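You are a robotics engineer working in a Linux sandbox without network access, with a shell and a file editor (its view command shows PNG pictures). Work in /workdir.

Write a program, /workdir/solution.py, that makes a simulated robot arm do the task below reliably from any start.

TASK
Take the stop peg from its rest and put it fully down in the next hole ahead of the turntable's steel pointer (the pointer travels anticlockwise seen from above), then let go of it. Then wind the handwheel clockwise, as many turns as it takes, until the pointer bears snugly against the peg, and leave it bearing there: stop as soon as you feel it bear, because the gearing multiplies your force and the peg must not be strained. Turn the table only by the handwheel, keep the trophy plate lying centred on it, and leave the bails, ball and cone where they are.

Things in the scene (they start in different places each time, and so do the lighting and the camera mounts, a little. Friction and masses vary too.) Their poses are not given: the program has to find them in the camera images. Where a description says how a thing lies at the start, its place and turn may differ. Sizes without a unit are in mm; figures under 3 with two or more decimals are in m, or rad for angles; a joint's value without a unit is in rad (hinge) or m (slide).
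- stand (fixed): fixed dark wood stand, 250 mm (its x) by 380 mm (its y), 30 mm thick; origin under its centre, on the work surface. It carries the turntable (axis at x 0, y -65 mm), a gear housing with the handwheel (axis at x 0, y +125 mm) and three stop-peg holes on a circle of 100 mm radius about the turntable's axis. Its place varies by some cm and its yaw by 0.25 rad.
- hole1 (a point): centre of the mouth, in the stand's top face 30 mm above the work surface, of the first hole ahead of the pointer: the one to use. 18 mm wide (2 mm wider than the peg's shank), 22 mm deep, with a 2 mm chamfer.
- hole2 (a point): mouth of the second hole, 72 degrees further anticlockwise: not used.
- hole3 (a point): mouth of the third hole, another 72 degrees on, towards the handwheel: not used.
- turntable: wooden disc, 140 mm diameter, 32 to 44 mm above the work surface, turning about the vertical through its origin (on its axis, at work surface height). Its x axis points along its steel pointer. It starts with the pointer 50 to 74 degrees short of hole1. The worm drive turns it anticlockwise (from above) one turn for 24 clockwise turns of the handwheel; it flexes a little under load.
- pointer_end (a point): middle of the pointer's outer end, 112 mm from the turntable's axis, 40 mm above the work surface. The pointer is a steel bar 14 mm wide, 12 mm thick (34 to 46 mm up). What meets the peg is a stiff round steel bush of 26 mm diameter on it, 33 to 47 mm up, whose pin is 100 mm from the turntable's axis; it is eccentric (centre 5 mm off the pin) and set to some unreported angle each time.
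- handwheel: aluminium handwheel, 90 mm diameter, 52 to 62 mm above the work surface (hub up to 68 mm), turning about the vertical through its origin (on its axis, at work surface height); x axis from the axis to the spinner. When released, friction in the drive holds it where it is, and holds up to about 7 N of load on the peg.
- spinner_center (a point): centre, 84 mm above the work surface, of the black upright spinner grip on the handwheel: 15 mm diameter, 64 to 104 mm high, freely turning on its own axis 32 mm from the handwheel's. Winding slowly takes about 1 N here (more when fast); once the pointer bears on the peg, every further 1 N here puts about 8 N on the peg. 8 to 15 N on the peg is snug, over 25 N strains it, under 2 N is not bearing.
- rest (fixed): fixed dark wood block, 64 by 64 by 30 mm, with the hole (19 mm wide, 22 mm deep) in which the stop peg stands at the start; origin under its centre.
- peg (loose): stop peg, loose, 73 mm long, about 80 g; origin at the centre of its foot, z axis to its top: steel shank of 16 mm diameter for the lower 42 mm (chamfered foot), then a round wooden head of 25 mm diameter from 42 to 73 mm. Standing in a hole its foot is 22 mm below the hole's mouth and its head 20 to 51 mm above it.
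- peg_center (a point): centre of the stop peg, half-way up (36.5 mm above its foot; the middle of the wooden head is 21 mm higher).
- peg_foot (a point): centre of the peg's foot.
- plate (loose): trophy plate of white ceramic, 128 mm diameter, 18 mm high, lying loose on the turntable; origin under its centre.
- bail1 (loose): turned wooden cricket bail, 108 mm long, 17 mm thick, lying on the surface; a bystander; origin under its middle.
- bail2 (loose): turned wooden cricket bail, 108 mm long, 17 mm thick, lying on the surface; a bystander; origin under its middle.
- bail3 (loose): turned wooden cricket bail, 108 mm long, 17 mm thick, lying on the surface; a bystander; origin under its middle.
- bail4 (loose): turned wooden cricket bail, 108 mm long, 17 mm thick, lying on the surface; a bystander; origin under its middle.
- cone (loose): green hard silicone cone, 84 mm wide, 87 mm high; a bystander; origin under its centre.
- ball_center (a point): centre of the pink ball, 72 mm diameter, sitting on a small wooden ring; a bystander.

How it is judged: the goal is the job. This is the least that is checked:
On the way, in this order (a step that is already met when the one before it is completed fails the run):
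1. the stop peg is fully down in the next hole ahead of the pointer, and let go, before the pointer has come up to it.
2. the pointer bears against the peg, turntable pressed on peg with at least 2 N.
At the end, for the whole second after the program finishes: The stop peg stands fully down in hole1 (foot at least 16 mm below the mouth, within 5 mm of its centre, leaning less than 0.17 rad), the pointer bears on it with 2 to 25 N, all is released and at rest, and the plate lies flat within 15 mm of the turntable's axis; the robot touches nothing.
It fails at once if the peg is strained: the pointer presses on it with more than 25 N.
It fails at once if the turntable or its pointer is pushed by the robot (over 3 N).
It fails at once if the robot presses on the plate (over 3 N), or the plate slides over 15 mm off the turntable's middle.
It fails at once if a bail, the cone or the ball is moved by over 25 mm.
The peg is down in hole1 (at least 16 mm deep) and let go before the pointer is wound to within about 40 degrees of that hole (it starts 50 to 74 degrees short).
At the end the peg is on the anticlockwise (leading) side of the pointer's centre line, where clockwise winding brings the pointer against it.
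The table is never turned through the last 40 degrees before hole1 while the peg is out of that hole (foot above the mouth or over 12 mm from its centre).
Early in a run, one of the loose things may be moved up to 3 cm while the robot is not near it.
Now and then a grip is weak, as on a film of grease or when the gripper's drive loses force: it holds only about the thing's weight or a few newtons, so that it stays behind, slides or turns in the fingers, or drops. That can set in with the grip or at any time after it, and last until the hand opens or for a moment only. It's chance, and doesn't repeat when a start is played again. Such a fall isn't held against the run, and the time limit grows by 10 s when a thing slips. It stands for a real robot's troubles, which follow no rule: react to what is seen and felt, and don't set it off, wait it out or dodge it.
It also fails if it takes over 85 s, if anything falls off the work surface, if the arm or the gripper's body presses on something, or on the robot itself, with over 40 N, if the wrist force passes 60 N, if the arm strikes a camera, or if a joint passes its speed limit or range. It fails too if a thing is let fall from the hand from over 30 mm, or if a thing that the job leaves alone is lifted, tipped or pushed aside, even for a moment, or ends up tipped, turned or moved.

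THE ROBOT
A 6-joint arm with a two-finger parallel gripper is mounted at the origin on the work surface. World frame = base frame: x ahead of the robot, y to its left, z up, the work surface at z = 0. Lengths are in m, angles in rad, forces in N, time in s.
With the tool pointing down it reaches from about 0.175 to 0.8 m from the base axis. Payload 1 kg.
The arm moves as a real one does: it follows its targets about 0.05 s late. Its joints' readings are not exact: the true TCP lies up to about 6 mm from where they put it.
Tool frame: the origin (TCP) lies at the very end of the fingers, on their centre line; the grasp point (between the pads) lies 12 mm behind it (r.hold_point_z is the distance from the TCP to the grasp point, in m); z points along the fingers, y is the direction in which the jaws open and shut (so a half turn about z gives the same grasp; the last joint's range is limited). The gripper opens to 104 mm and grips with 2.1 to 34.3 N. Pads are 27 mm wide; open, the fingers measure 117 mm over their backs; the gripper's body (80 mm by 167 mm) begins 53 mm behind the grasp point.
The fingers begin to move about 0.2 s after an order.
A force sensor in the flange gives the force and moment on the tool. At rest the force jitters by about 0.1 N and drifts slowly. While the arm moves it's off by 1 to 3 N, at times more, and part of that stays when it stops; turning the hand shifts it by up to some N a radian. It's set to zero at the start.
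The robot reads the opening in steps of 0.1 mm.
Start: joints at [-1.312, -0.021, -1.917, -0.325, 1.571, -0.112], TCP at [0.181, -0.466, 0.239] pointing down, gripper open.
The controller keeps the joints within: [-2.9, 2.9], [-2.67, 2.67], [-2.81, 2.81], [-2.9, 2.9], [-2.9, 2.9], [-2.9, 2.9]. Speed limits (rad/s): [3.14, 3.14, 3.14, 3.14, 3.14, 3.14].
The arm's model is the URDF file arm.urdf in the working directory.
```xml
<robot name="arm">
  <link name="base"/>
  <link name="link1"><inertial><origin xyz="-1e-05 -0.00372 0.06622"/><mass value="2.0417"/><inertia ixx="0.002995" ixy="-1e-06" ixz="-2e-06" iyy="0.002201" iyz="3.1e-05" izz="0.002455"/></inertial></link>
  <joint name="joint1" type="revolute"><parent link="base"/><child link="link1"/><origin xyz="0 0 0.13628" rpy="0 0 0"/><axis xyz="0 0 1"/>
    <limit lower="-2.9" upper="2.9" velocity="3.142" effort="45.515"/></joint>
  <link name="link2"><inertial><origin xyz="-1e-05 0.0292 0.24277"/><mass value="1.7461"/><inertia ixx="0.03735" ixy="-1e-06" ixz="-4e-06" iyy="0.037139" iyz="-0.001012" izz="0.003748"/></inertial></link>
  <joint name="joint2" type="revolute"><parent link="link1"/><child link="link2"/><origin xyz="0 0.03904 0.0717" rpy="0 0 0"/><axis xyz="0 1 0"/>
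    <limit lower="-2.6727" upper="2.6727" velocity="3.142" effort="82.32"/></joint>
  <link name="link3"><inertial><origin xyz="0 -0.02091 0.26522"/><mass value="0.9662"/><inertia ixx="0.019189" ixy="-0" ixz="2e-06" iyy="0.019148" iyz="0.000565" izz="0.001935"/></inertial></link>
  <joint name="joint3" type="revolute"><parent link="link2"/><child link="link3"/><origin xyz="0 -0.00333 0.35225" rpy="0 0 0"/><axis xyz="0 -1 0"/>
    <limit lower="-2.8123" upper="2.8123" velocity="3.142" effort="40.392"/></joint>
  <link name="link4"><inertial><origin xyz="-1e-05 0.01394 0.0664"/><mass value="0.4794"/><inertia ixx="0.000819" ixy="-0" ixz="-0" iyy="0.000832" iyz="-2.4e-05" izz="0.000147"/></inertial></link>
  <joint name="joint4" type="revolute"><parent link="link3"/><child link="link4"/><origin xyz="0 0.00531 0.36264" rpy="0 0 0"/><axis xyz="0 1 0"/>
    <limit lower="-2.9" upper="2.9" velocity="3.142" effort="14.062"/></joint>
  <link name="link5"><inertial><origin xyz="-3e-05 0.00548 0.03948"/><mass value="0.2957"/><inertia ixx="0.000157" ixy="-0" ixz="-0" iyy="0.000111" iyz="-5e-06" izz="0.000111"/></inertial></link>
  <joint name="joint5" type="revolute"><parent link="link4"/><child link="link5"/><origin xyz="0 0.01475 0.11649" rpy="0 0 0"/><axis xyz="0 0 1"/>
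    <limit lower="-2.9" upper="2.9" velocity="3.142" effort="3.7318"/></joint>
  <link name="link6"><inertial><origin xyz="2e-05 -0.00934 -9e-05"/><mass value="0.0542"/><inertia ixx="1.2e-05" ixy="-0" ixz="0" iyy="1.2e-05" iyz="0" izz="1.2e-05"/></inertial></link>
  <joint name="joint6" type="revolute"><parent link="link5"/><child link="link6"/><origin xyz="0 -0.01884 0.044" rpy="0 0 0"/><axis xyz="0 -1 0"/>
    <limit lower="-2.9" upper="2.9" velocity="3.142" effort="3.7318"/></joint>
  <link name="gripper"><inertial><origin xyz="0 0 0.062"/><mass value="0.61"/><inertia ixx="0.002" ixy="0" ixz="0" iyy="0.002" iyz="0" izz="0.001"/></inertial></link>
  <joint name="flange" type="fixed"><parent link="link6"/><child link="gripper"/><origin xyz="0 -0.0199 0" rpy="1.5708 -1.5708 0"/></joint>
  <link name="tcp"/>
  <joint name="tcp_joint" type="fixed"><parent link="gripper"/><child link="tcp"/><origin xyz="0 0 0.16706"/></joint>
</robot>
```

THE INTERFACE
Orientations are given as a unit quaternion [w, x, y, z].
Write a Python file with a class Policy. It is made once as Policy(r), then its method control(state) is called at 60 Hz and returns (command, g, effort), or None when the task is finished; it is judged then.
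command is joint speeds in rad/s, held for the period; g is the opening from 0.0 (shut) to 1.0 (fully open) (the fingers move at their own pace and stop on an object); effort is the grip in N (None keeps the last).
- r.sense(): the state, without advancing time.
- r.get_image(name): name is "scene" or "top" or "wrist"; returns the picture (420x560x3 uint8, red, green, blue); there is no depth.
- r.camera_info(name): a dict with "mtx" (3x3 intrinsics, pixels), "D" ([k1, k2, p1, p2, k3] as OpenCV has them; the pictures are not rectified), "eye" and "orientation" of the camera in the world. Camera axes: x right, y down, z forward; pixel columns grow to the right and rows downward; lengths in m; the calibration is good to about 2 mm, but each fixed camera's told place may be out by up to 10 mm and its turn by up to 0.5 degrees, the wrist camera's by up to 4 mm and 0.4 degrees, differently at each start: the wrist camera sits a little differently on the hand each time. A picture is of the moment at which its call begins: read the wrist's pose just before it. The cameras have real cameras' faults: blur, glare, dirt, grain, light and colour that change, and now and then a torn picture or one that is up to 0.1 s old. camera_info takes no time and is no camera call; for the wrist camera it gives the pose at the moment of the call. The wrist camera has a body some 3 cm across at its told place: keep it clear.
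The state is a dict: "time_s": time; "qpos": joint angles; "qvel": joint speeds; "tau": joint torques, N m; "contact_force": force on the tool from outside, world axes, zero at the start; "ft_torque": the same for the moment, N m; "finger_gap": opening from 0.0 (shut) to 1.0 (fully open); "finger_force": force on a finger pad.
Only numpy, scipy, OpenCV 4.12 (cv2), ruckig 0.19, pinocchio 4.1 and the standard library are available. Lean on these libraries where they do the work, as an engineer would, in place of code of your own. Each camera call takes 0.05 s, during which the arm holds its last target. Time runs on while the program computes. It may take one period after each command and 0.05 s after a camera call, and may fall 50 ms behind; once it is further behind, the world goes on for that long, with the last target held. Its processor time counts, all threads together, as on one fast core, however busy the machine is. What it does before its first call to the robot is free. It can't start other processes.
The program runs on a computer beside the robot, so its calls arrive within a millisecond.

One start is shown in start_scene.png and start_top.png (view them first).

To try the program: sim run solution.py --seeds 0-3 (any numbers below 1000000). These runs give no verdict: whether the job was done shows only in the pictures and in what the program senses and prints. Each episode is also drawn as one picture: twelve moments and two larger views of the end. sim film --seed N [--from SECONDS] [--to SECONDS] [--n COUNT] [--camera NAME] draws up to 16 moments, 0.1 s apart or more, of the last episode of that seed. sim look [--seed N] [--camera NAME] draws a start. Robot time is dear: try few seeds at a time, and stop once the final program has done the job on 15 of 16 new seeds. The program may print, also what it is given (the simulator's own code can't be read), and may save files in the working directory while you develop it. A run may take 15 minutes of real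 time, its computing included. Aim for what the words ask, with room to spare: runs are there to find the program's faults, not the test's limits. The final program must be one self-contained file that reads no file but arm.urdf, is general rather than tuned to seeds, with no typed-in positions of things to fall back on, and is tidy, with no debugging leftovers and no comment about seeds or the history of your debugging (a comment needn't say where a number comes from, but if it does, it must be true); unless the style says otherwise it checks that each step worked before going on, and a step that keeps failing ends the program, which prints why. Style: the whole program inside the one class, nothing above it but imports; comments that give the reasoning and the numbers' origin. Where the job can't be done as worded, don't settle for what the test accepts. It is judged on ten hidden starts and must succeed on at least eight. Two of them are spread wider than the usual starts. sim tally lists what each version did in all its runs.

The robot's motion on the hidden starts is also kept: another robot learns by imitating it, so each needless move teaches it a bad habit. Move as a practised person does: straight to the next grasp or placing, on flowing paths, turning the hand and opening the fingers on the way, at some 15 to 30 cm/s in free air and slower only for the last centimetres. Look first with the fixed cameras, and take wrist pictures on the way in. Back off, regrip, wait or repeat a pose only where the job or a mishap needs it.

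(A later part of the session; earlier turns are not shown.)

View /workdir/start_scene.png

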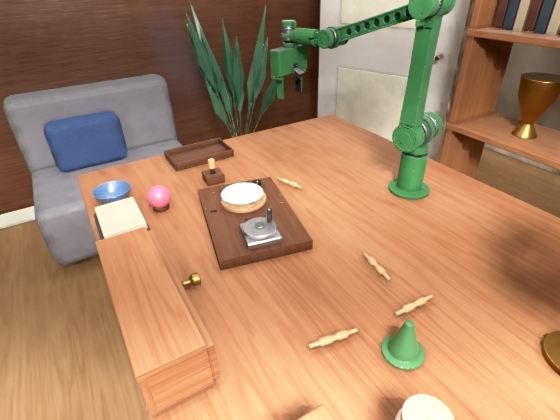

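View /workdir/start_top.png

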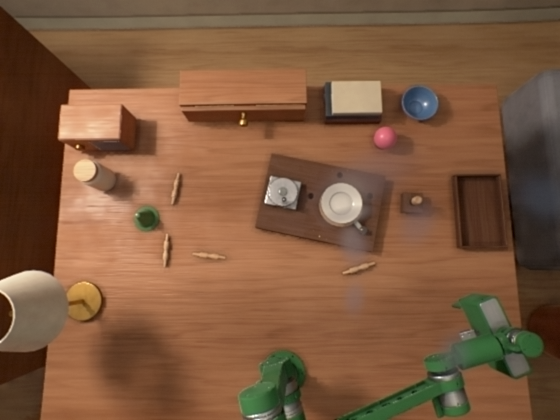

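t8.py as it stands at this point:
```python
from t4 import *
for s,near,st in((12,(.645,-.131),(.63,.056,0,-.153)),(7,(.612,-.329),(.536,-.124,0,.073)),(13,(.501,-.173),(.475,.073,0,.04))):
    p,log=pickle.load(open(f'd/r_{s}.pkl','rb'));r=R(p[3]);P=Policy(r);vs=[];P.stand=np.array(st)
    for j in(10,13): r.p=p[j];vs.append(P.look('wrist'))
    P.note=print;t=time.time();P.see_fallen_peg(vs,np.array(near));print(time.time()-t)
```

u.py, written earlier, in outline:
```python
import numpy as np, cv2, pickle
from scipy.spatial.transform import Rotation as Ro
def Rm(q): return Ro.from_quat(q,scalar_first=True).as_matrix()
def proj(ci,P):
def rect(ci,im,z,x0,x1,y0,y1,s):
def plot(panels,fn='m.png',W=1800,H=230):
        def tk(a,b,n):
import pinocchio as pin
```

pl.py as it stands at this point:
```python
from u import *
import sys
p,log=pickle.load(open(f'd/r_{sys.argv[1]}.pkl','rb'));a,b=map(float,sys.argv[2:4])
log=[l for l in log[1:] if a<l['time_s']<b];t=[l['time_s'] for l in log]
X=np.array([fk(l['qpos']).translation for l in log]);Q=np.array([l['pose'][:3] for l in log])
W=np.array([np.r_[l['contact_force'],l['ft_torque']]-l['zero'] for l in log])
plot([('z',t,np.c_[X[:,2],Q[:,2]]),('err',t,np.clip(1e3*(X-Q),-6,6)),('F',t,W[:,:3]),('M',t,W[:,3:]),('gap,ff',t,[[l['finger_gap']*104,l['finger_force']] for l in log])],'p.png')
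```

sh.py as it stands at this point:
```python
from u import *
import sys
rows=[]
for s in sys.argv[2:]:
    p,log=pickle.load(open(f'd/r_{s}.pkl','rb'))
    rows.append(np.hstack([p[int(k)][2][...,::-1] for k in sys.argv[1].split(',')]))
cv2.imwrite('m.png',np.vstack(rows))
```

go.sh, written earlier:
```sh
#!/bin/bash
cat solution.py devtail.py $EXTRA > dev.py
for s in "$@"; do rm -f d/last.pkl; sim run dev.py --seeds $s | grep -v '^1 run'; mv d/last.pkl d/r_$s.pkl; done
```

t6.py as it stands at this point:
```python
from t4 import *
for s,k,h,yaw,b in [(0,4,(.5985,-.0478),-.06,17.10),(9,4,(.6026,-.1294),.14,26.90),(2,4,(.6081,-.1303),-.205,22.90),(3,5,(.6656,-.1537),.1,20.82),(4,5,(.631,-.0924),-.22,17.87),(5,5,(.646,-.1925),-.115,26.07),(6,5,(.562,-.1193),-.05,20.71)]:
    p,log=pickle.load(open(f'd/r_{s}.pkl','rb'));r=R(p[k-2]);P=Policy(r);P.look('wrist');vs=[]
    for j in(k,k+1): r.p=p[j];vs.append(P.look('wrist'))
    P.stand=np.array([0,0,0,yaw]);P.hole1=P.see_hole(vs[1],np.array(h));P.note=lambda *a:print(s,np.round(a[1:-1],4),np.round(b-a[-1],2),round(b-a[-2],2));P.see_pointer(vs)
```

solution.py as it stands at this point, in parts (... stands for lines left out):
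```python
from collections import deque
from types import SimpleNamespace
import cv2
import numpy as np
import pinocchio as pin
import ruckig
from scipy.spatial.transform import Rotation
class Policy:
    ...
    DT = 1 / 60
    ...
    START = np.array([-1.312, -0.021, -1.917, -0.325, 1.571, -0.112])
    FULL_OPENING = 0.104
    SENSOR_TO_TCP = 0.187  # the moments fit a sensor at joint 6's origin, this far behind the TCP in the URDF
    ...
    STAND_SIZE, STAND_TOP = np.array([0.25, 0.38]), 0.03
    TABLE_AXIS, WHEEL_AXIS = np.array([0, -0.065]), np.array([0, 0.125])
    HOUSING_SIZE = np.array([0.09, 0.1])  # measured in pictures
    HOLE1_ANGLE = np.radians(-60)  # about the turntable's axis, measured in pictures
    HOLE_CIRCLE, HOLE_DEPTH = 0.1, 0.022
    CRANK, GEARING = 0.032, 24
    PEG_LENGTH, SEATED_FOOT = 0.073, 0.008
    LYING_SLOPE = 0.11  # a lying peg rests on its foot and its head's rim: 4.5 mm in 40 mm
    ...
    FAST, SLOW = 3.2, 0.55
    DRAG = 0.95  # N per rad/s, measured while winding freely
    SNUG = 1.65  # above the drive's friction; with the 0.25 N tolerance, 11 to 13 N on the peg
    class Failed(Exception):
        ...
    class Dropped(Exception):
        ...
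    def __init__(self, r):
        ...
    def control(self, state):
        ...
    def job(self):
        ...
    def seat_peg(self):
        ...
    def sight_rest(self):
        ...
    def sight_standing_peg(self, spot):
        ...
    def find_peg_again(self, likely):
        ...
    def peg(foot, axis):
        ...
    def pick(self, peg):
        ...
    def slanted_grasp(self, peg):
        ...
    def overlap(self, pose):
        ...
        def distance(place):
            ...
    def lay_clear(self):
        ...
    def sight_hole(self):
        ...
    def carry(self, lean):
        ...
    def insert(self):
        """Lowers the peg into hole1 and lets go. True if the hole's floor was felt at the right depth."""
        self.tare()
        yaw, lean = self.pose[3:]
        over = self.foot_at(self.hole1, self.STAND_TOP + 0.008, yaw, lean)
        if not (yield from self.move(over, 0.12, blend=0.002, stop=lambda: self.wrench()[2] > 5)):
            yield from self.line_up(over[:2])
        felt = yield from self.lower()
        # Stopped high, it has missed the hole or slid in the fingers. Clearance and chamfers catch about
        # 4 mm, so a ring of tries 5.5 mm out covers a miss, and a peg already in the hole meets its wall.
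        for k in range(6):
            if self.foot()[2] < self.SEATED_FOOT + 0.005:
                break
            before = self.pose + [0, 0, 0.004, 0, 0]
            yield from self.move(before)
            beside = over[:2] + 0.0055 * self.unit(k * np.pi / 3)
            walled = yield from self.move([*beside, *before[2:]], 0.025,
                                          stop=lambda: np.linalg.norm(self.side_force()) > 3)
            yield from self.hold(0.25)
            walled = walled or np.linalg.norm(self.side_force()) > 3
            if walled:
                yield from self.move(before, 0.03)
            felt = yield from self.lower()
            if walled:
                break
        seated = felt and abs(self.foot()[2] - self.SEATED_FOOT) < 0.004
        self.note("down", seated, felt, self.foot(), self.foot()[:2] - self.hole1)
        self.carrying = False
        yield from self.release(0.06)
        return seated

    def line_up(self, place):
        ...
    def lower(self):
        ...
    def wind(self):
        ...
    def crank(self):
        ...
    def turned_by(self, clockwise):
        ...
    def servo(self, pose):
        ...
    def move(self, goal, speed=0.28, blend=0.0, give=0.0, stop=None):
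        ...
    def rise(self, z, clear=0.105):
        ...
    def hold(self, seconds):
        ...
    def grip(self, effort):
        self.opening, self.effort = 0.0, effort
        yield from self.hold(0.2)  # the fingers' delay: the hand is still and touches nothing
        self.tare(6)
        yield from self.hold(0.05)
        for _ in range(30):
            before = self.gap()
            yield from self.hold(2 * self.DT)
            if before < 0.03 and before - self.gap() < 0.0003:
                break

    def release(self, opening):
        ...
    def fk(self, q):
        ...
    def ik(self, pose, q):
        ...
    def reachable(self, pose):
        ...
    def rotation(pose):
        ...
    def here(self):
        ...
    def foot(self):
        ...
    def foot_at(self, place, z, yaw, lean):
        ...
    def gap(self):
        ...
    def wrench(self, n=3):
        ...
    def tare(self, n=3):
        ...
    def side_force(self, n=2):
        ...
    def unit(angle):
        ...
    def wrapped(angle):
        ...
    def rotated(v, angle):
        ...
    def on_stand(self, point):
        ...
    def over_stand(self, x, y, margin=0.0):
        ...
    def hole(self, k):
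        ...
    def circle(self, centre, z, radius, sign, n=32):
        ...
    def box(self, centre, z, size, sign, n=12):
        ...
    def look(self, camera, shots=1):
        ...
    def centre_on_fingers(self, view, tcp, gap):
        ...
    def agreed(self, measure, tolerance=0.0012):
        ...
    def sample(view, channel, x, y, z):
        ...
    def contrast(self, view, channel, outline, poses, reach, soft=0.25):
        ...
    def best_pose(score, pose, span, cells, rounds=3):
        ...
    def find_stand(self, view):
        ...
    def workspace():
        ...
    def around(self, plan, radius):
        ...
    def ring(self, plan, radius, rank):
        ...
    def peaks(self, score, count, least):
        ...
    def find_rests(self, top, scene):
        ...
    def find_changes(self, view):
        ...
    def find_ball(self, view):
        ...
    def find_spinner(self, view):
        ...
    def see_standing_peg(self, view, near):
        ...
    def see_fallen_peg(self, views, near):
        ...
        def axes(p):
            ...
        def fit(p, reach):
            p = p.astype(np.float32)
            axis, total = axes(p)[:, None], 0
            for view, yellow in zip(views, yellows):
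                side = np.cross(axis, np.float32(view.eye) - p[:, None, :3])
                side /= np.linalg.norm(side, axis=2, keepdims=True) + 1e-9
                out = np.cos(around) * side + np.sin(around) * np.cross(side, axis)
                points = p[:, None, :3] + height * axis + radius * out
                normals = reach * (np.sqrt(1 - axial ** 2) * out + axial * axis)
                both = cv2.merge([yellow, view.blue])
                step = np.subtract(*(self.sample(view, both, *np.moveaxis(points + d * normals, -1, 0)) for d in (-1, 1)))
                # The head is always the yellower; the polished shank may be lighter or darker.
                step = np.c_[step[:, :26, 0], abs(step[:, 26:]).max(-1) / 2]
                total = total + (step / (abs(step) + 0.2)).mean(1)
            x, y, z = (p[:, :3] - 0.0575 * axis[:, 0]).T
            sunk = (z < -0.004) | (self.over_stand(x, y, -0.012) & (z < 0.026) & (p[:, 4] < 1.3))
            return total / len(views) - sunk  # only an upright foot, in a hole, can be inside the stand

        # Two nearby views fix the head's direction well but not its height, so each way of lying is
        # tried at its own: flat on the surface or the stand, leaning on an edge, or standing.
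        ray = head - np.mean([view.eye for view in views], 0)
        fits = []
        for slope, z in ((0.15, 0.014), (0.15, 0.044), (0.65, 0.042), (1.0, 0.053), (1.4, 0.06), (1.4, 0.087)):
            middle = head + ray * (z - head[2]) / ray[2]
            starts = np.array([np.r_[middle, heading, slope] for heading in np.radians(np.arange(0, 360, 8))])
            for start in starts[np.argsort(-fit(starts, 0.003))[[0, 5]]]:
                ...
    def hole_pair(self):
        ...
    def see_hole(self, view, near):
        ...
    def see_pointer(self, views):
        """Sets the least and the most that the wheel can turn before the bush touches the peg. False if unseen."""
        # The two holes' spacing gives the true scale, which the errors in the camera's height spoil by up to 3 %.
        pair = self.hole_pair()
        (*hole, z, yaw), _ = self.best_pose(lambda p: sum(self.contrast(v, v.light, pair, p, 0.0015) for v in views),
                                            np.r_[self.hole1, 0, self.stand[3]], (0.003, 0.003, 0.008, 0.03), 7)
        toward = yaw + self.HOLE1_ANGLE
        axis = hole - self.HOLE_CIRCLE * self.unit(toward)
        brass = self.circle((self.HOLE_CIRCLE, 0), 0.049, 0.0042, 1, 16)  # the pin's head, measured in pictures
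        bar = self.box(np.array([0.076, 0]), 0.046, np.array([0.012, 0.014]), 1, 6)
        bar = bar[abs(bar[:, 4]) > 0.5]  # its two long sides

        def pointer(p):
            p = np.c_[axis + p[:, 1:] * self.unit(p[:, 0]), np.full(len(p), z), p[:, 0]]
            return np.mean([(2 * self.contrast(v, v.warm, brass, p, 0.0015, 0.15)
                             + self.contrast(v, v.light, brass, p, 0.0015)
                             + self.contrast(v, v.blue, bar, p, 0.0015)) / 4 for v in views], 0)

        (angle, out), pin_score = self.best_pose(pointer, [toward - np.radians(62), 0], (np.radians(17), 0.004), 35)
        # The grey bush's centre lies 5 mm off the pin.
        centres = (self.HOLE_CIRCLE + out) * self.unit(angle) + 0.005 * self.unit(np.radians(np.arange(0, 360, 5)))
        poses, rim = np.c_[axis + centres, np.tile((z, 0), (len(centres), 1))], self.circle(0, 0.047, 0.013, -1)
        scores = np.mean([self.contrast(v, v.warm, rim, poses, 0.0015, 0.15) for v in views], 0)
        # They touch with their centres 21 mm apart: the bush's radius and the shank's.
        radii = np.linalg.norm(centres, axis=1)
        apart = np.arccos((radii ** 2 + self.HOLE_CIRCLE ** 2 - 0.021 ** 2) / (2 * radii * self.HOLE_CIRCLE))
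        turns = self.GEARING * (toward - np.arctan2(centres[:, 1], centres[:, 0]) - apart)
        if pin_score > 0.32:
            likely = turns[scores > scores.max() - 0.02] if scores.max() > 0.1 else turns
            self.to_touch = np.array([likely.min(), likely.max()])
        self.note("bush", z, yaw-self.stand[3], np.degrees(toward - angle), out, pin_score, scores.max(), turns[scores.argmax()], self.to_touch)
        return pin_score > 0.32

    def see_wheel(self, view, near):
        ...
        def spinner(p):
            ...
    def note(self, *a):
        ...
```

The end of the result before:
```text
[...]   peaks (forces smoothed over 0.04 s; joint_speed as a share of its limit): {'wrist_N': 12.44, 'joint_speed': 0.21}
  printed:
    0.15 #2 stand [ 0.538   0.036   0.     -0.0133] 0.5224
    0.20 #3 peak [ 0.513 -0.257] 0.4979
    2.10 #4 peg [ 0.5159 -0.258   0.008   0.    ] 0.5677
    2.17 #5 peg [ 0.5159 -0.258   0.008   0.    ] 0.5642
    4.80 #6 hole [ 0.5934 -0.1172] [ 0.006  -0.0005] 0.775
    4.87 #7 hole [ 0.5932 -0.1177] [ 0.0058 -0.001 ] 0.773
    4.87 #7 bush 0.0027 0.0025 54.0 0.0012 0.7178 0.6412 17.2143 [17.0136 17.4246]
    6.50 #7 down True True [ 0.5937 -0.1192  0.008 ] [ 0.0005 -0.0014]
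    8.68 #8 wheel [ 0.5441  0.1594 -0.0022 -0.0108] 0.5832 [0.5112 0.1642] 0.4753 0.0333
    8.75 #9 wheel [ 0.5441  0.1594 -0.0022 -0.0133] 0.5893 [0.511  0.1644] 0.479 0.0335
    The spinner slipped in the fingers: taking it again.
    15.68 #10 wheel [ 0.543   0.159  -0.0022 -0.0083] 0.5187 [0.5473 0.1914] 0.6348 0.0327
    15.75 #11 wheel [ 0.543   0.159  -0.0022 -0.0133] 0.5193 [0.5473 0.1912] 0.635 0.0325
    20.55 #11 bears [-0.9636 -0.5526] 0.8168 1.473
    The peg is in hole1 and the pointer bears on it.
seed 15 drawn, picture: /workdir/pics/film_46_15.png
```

```bash
cd /workdir; python - <<'E'
s=open('solution.py').read()
i=s.index("            x, y, z = (p[:, :3] - 0.0575");j=s.index("\n        # Two nearby")
s=s[:i]+'''            # Impossible: a foot under the surface; or, on the stand, one that is sunk in it without
            # standing in a hole, or a lean with no turntable to lean on.
            x, y, z = (p[:, :3] - 0.0575 * axis[:, 0]).T
            unpropped = (p[:, 4] > 0.42) & (np.linalg.norm(p[:, :2] - self.on_stand(self.TABLE_AXIS), axis=1) > 0.085)
            impossible = (z < -0.004) | (self.over_stand(x, y, -0.012) & (p[:, 4] < 1.3) & ((z < 0.026) | unpropped))
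            return total / len(views) - impossible
'''+s[j:]
open('solution.py','w').write(s)
E
python t8.py; (echo "DROP=.9"; cat x3.py) > x.py; EXTRA=x.py ./go.sh 12
```

```text
fallen [ 0.6443 -0.1303  0.065 ] [ 0.6412 -0.1293  0.052   4.593   1.325 ] 0.3394183
0.6569139957427979
fallen [ 0.6178 -0.329   0.02  ] [ 0.6186 -0.3328  0.017   1.4734  0.3   ] 0.574747
0.7152149677276611
fallen [ 0.4974 -0.1817  0.0317] [ 0.4921 -0.1817  0.017   2.5633  0.2   ] 0.5464215
0.5764365196228027
seed 12: ran (54.57 s, 0.45 s of it while the program computed)
  peaks (forces smoothed over 0.04 s; joint_speed as a share of its limit): {'wrist_N': 13.41, 'joint_speed': 0.49}
  printed:
    0.15 #2 stand [ 0.6263  0.058   0.     -0.1533] 0.3386
    0.20 #3 peak [ 0.555 -0.326] 0.4206
    2.15 #4 peg [ 0.5641 -0.3302  0.008   0.    ] 0.5571
    2.22 #5 peg [ 0.5641 -0.3302  0.008   0.    ] 0.5786
    The peg slipped out of the fingers.
    7.67 #8 ball 0.732 -0.335
    7.67 #8 peak [ 0.645 -0.131] 0.6576
    7.67 #8 peak [ 0.546 -0.338] 0.1606
    11.47 #14 fallen [ 0.645  -0.1274  0.0517] [ 0.64   -0.1354  0.046   1.2691  0.65  ] 0.515
    12.03 #15 hole [ 0.6469 -0.1016] [-0.0102  0.    ] 0.7713
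    12.10 #16 hole [ 0.6469 -0.1016] [-0.0102  0.    ] 0.7609
    12.10 #16 bush 0.0013 -0.005 52.5 0.0016 0.7557 0.3904 15.8906 [15.8019 16.0021]
    24.78 #16 down False True [ 0.6519 -0.1056  0.0271] [ 0.005 -0.004]
    Not sure that the peg is seated: having a look.
    26.33 #17 peg [ 0.6336 -0.1145  0.008   0.    ] 0.2681
    26.40 #18 peg [ 0.6336 -0.1149  0.008   0.    ] 0.3099
    29.23 #21 ball 0.732 -0.335
    29.23 #21 peak [ 0.615 -0.224] 0.2842
    29.23 #21 peak [ 0.549 -0.341] 0.1545
    32.75 #27 fallen [ 0.6208 -0.2386  0.0175] [ 0.6191 -0.2346  0.019   1.2816  0.225 ] 0.5225
    39.95 #27 down True True [ 0.6476 -0.103   0.0073] [ 0.0007 -0.0014]
    Not sure that the peg is seated: having a look.
    41.83 #28 peg [ 0.6459 -0.1019  0.008   0.    ] 0.6263
    41.90 #29 peg [ 0.6449 -0.1025  0.008   0.    ] 0.6374
    43.42 #30 wheel [ 0.6395  0.1817 -0.0008 -0.1758] 0.4723 [0.6198 0.2071] 0.4301 0.0322
    43.48 #31 wheel [ 0.6398  0.1813  0.     -0.1683] 0.4854 [0.6203 0.2069] 0.4269 0.0322
    52.35 #31 bears [-0.8966 -0.6963] 0.8707 1.4902
    The peg is in hole1 and the pointer bears on it.
seed 12 drawn, picture: /workdir/pics/film_47_12.png
```

```bash
cd /workdir; python - <<'E'
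s=open('solution.py').read()
def rep(a,b):
    global s
    assert s.count(a)==1,a
    s=s.replace(a,b)
rep('''            yield from self.line_up(over[:2])
''','''            self.tare(6)
            yield from self.line_up(over[:2])
''')
rep('''        # 4 mm, so a ring of tries 5.5 mm out covers a miss, and a peg already in the hole meets its wall.
        for k in range(6):
''','''        # 3 mm, so try every 5 mm, mostly along the pads, where the peg can have turned or shifted.
        # A peg that is in the hole after all meets its wall on the way.
        for offset in ((5, 0), (-5, 0), (0, 5), (0, -5), (10, 0), (15, 0), (-10, 0), (-15, 0)):
''')
rep("over[:2] + 0.0055 * self.unit(k * np.pi / 3)","over[:2] + self.rotated(offset, yaw) / 1000")
rep("*before[2:]], 0.025,","*before[2:]], 0.03,")
rep("(np.radians(17), 0.004), 35)","(np.radians(20), 0.004), 41)")
open('solution.py','w').write(s)
E
cat > x5.py <<'E'
class Policy(Policy):
    def crank(s):
        r=yield from super().crank()
        s.w=np.array(s.trace[1:3]);s.a=np.arctan2(*(s.here()[:2]-s.w)[::-1]);return r
    def job(s):
        yield from super().job()
        s.note=lambda *a:None
        for t in(.1,.5,1.5):
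            yield from s.hold(t)
            f=s.see_wheel(s.look('wrist'),s.w)
            if f is not None: print('sprung back rad',round(float(s.wrapped(np.arctan2(*(f[1]-f[0])[::-1])-s.a)),3))
E
EXTRA=x5.py ./go.sh 16 17 18
cat > t10.py <<'E'
from u import *
o=[]
for s in(16,17,18):
    p,log=pickle.load(open(f'd/r_{s}.pkl','rb'));L=[l for l in log if l['trace'] is not None and l['opening']==0 and l['trace'][0]<0]
    W=np.array([np.r_[l['contact_force'],l['ft_torque']]-l['zero'] for l in L]);T=np.array([l['trace'] for l in L]);r=T[:,3:5]
    ft=(np.c_[-W[:,4],W[:,3]]/.179*np.c_[-r[:,1],r[:,0]]).sum(1);a=-np.unwrap(np.arctan2(r[:,1],r[:,0]));t=np.array([l['time_s'] for l in L])
    w=np.gradient(cv2.GaussianBlur(a,(0,0),2,borderType=cv2.BORDER_REPLICATE).ravel(),t)
    o.append(('load on peg (N) vs wheel angle',a-a[-1],7.7*(ft-.95*w-T[-1,7])))
    L=[l for l in log if 1<l['time_s']<8.2];o.append(('Fz, z cm',[l['time_s'] for l in L],[[l['contact_force'][2]-l['zero'][2],l['pose'][2]*100] for l in L]))
plot(o)
E
python t10.py
```

View /workdir/m.png

```text
seed 16: ran (24.08 s)
  peaks (forces smoothed over 0.04 s; joint_speed as a share of its limit): {'wrist_N': 11.1, 'joint_speed': 0.28}
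  printed:
    0.15 #2 stand [ 0.5857  0.032   0.     -0.0733] 0.4655
    0.20 #3 peak [ 0.357 -0.278] 0.4014
    1.62 #4 peg [ 0.3648 -0.2667  0.008   0.    ] 0.5162
    1.68 #5 peg [ 0.3645 -0.267   0.008   0.    ] 0.519
    4.83 #6 hole [ 0.6294 -0.1086] [0.0012 0.0088] 0.6621
    4.90 #7 hole [ 0.6294 -0.1088] [0.0012 0.0085] 0.6609
    4.90 #7 bush 0.0027 0.0 72.75 0.0001 0.6865 0.3135 24.2231 [24.2191 24.2653]
    6.62 #7 down True True [ 0.6296 -0.1103  0.0074] [ 0.0002 -0.0015]
    8.65 #8 wheel [ 0.5971  0.1693  0.     -0.0983] 0.5578 [0.5893 0.1375] 0.6464 0.0327
    8.72 #9 wheel [ 0.5971  0.1693  0.     -0.0983] 0.5504 [0.5893 0.1378] 0.6386 0.0325
    19.67 #9 bears [-0.7462 -0.6999] 1.2223 1.5123
    The peg is in hole1 and the pointer bears on it.
    sprung back rad 0.053
    sprung back rad 0.053
    sprung back rad 0.06
seed 16 drawn, picture: /workdir/pics/film_48_16.png
seed 17: ran (23.12 s)
  peaks (forces smoothed over 0.04 s; joint_speed as a share of its limit): {'wrist_N': 9.76, 'joint_speed': 0.23}
  printed:
    0.15 #2 stand [ 0.5523 -0.023   0.     -0.0667] 0.5044
    0.20 #3 peak [ 0.372 -0.416] 0.2456
    0.20 #3 peak [0.366 0.34 ] 0.1576
    1.47 #4 peg [ 0.3759 -0.4293  0.008   0.    ] 0.6009
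    1.53 #5 peg [ 0.3759 -0.4293  0.008   0.    ] 0.6065
    4.73 #6 hole [ 0.6021 -0.1837] [0.008  0.0005] 0.7136
    4.80 #7 hole [ 0.6021 -0.1837] [0.008  0.0005] 0.706
    4.80 #7 bush 0.0027 -0.0025 55.75 0.0004 0.7258 0.4574 18.3036 [18.1933 18.6241]
    6.62 #7 down True True [ 0.6029 -0.1856  0.0065] [ 0.0009 -0.0019]
    8.73 #8 wheel [ 0.5712  0.097   0.     -0.0567] 0.6075 [0.5462 0.0761] 0.6399 0.0325
    8.80 #9 wheel [ 0.5712  0.0966  0.0008 -0.0642] 0.6047 [0.5467 0.076 ] 0.6531 0.032
    18.70 #9 bears [-1.2146 -0.7838] 0.7991 1.5357
    The peg is in hole1 and the pointer bears on it.
    sprung back rad 0.05
    sprung back rad 0.05
    sprung back rad 0.05
seed 17 drawn, picture: /workdir/pics/film_49_17.png
seed 18: ran (25.33 s)
  peaks (forces smoothed over 0.04 s; joint_speed as a share of its limit): {'wrist_N': 9.11, 'joint_speed': 0.26}
  printed:
    0.15 #2 stand [ 0.5367 -0.018   0.     -0.2133] 0.5753
    0.20 #3 peak [ 0.543 -0.317] 0.3841
    2.13 #4 peg [ 0.5459 -0.3219  0.008   0.    ] 0.5492
    2.20 #5 peg [ 0.5459 -0.3215  0.008   0.    ] 0.5464
    4.80 #6 hole [ 0.5586 -0.176 ] [0.0038 0.003 ] 0.5431
    4.87 #7 hole [ 0.5589 -0.1758] [0.004  0.0033] 0.5371
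    4.87 #7 bush 0.0033 0.005 62.25 0.0006 0.6634 0.2284 21.9931 [21.7869 22.1394]
    7.45 #7 down False True [ 0.5598 -0.1811  0.0122] [ 0.0009 -0.0054]
    Not sure that the peg is seated: having a look.
    8.72 #8 peg [ 0.5579 -0.1767  0.008   0.    ] 0.5682
    8.78 #9 peg [ 0.5579 -0.1754  0.008   0.    ] 0.5589
    8.85 #10 peg [ 0.5573 -0.1751  0.008   0.    ] 0.5561
    10.35 #11 wheel [ 0.562   0.1041 -0.0015 -0.2158] 0.4768 [0.5939 0.1048] 0.6124 0.032
    10.42 #12 wheel [ 0.5616  0.1045 -0.0022 -0.2183] 0.4806 [0.5936 0.1048] 0.6137 0.032
    20.92 #12 bears [-0.9342 -0.5816] 1.0318 1.4847
    The peg is in hole1 and the pointer bears on it.
    sprung back rad 0.103
    sprung back rad 0.097
    sprung back rad 0.097
seed 18 drawn, picture: /workdir/pics/film_50_18.png
```

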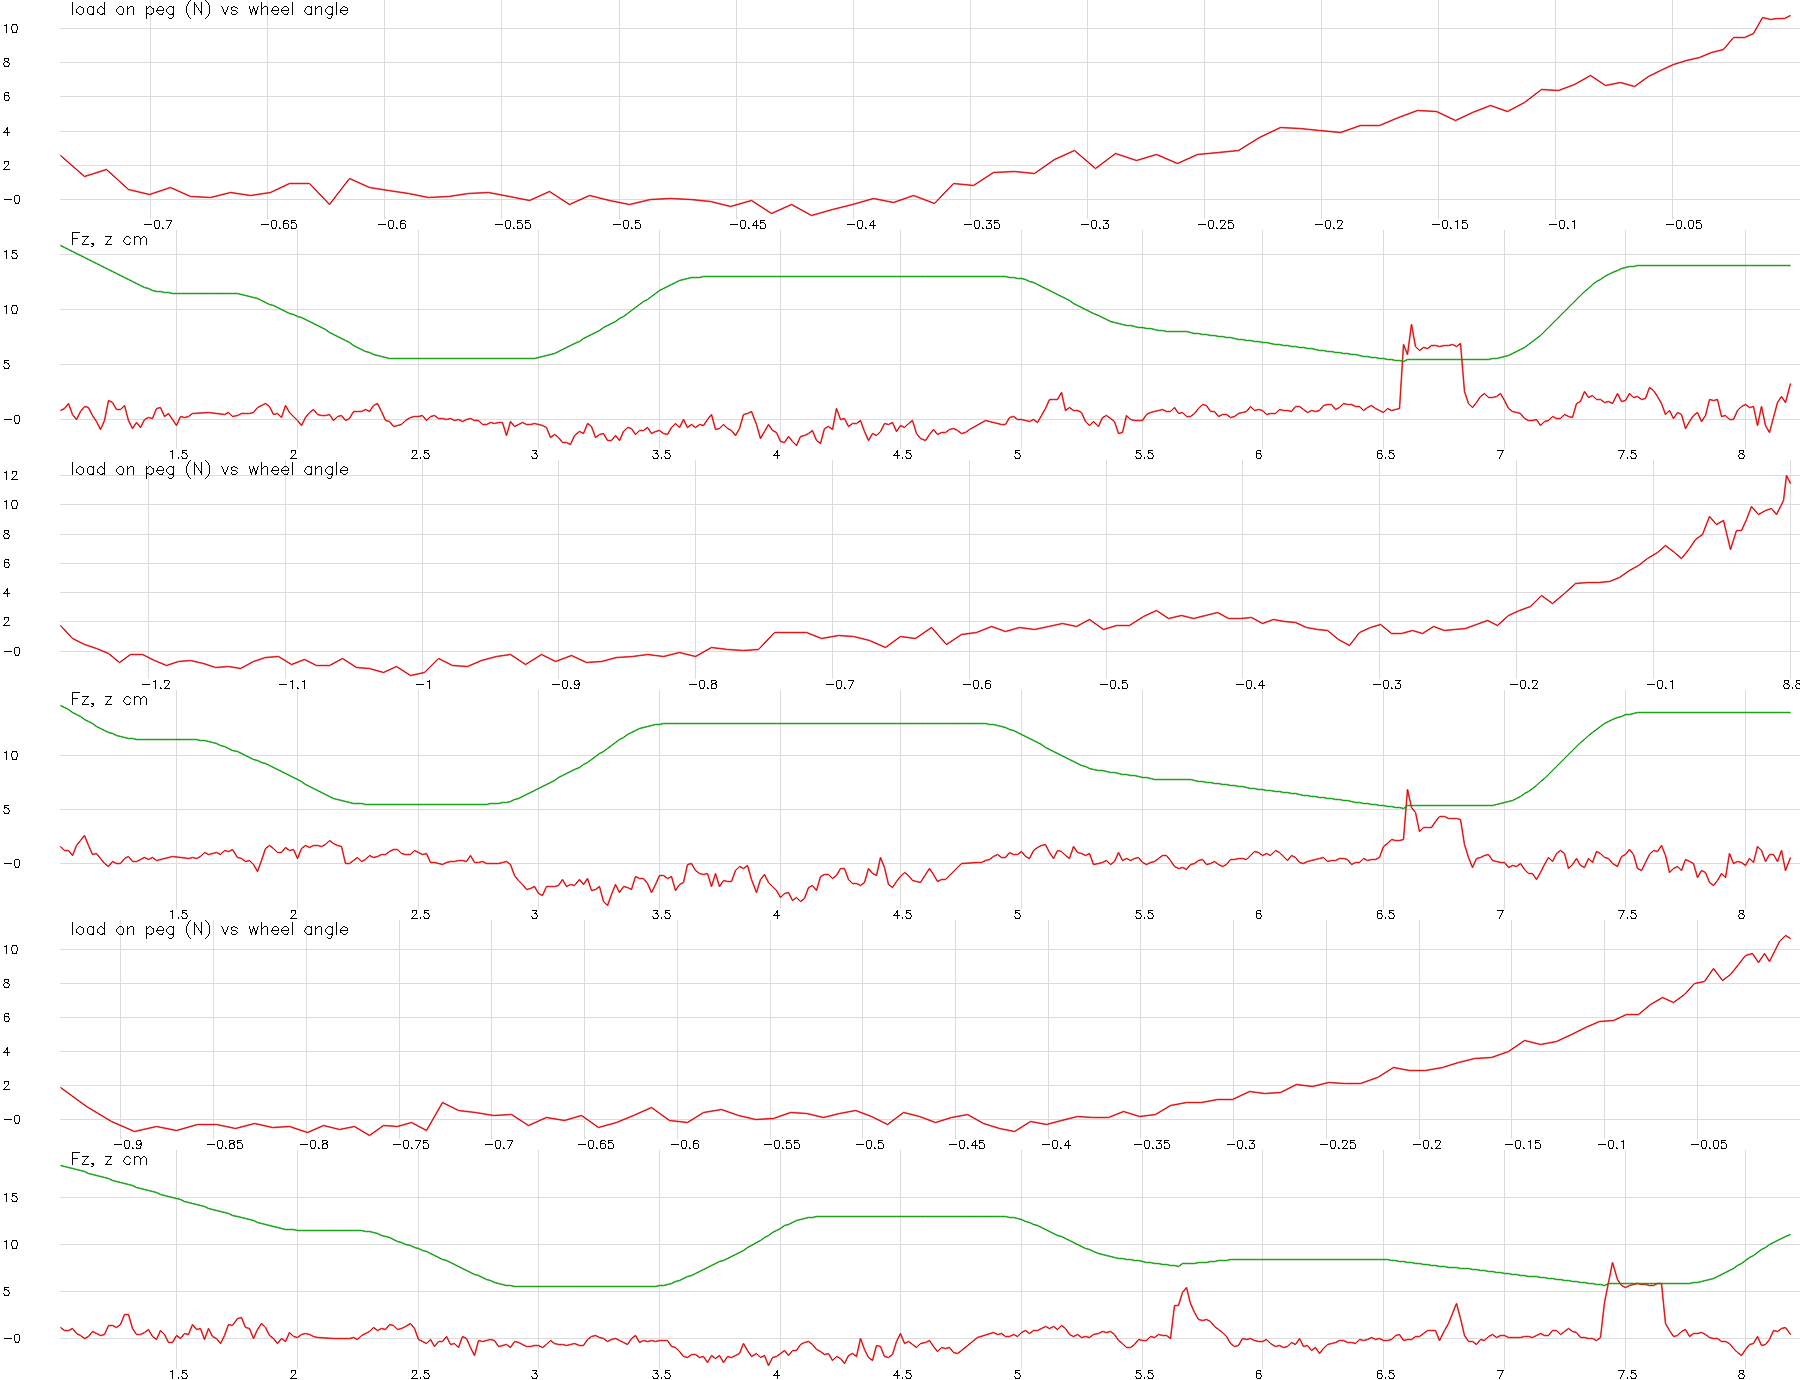

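```bash
cd /workdir; python pl.py 18 2.5 8; python - <<'E'
from u import *
for s in (4,5,6,11,15,16,17,18):
    p,log=pickle.load(open(f'd/r_{s}.pkl','rb'));L=[l for l in log[1:] if 4.5<l['time_s']<8.2 and l['opening']==0]
    k=max(i for i,l in enumerate(L) if l['pose'][2]>.083);L=L[k:];X=np.array([fk(l['qpos']).translation for l in L]);y=L[0]['pose'][3];Rz=Ro.from_euler('z',y).as_matrix()
    print(s,[np.round(1e3*((X[np.argmax(X[:,2]<z)]-L[0]['pose'][:3])@Rz)[:2],1) for z in(.078,.07,.062,.058)])
E
python sh.py 5,7 18 17
```

View /workdir/p.png

View /workdir/m.png

```text
4 [array([-0.1,  1.4]), array([0.1, 1.4]), array([0.5, 1.1]), array([0.5, 1.1])]
5 [array([0.6, 0.7]), array([0.9, 0.3]), array([0.6, 0.5]), array([0.6, 0.5])]
6 [array([0.9, 0.2]), array([-1.1,  0.6]), array([-1. ,  0.5]), array([-1. ,  0.4])]
11 [array([ 0.7, -0.3]), array([ 1., -1.]), array([ 1., -1.]), array([ 1., -1.])]
15 [array([ 0.3, -0.1]), array([ 1.2, -1.4]), array([ 0.3, -0.8]), array([ 0.2, -0.8])]
16 [array([ 1.7, -0.8]), array([ 1.2, -1. ]), array([ 1.3, -1.1]), array([ 1.3, -1.2])]
17 [array([-0.7,  0.5]), array([ 1.6, -1.7]), array([ 0. , -0.7]), array([ 0.6, -1.3])]
18 [array([1.3, 0.2]), array([ 0.6, -0.8]), array([-0. , -0.9]), array([ 0.6, -0.4])]
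```

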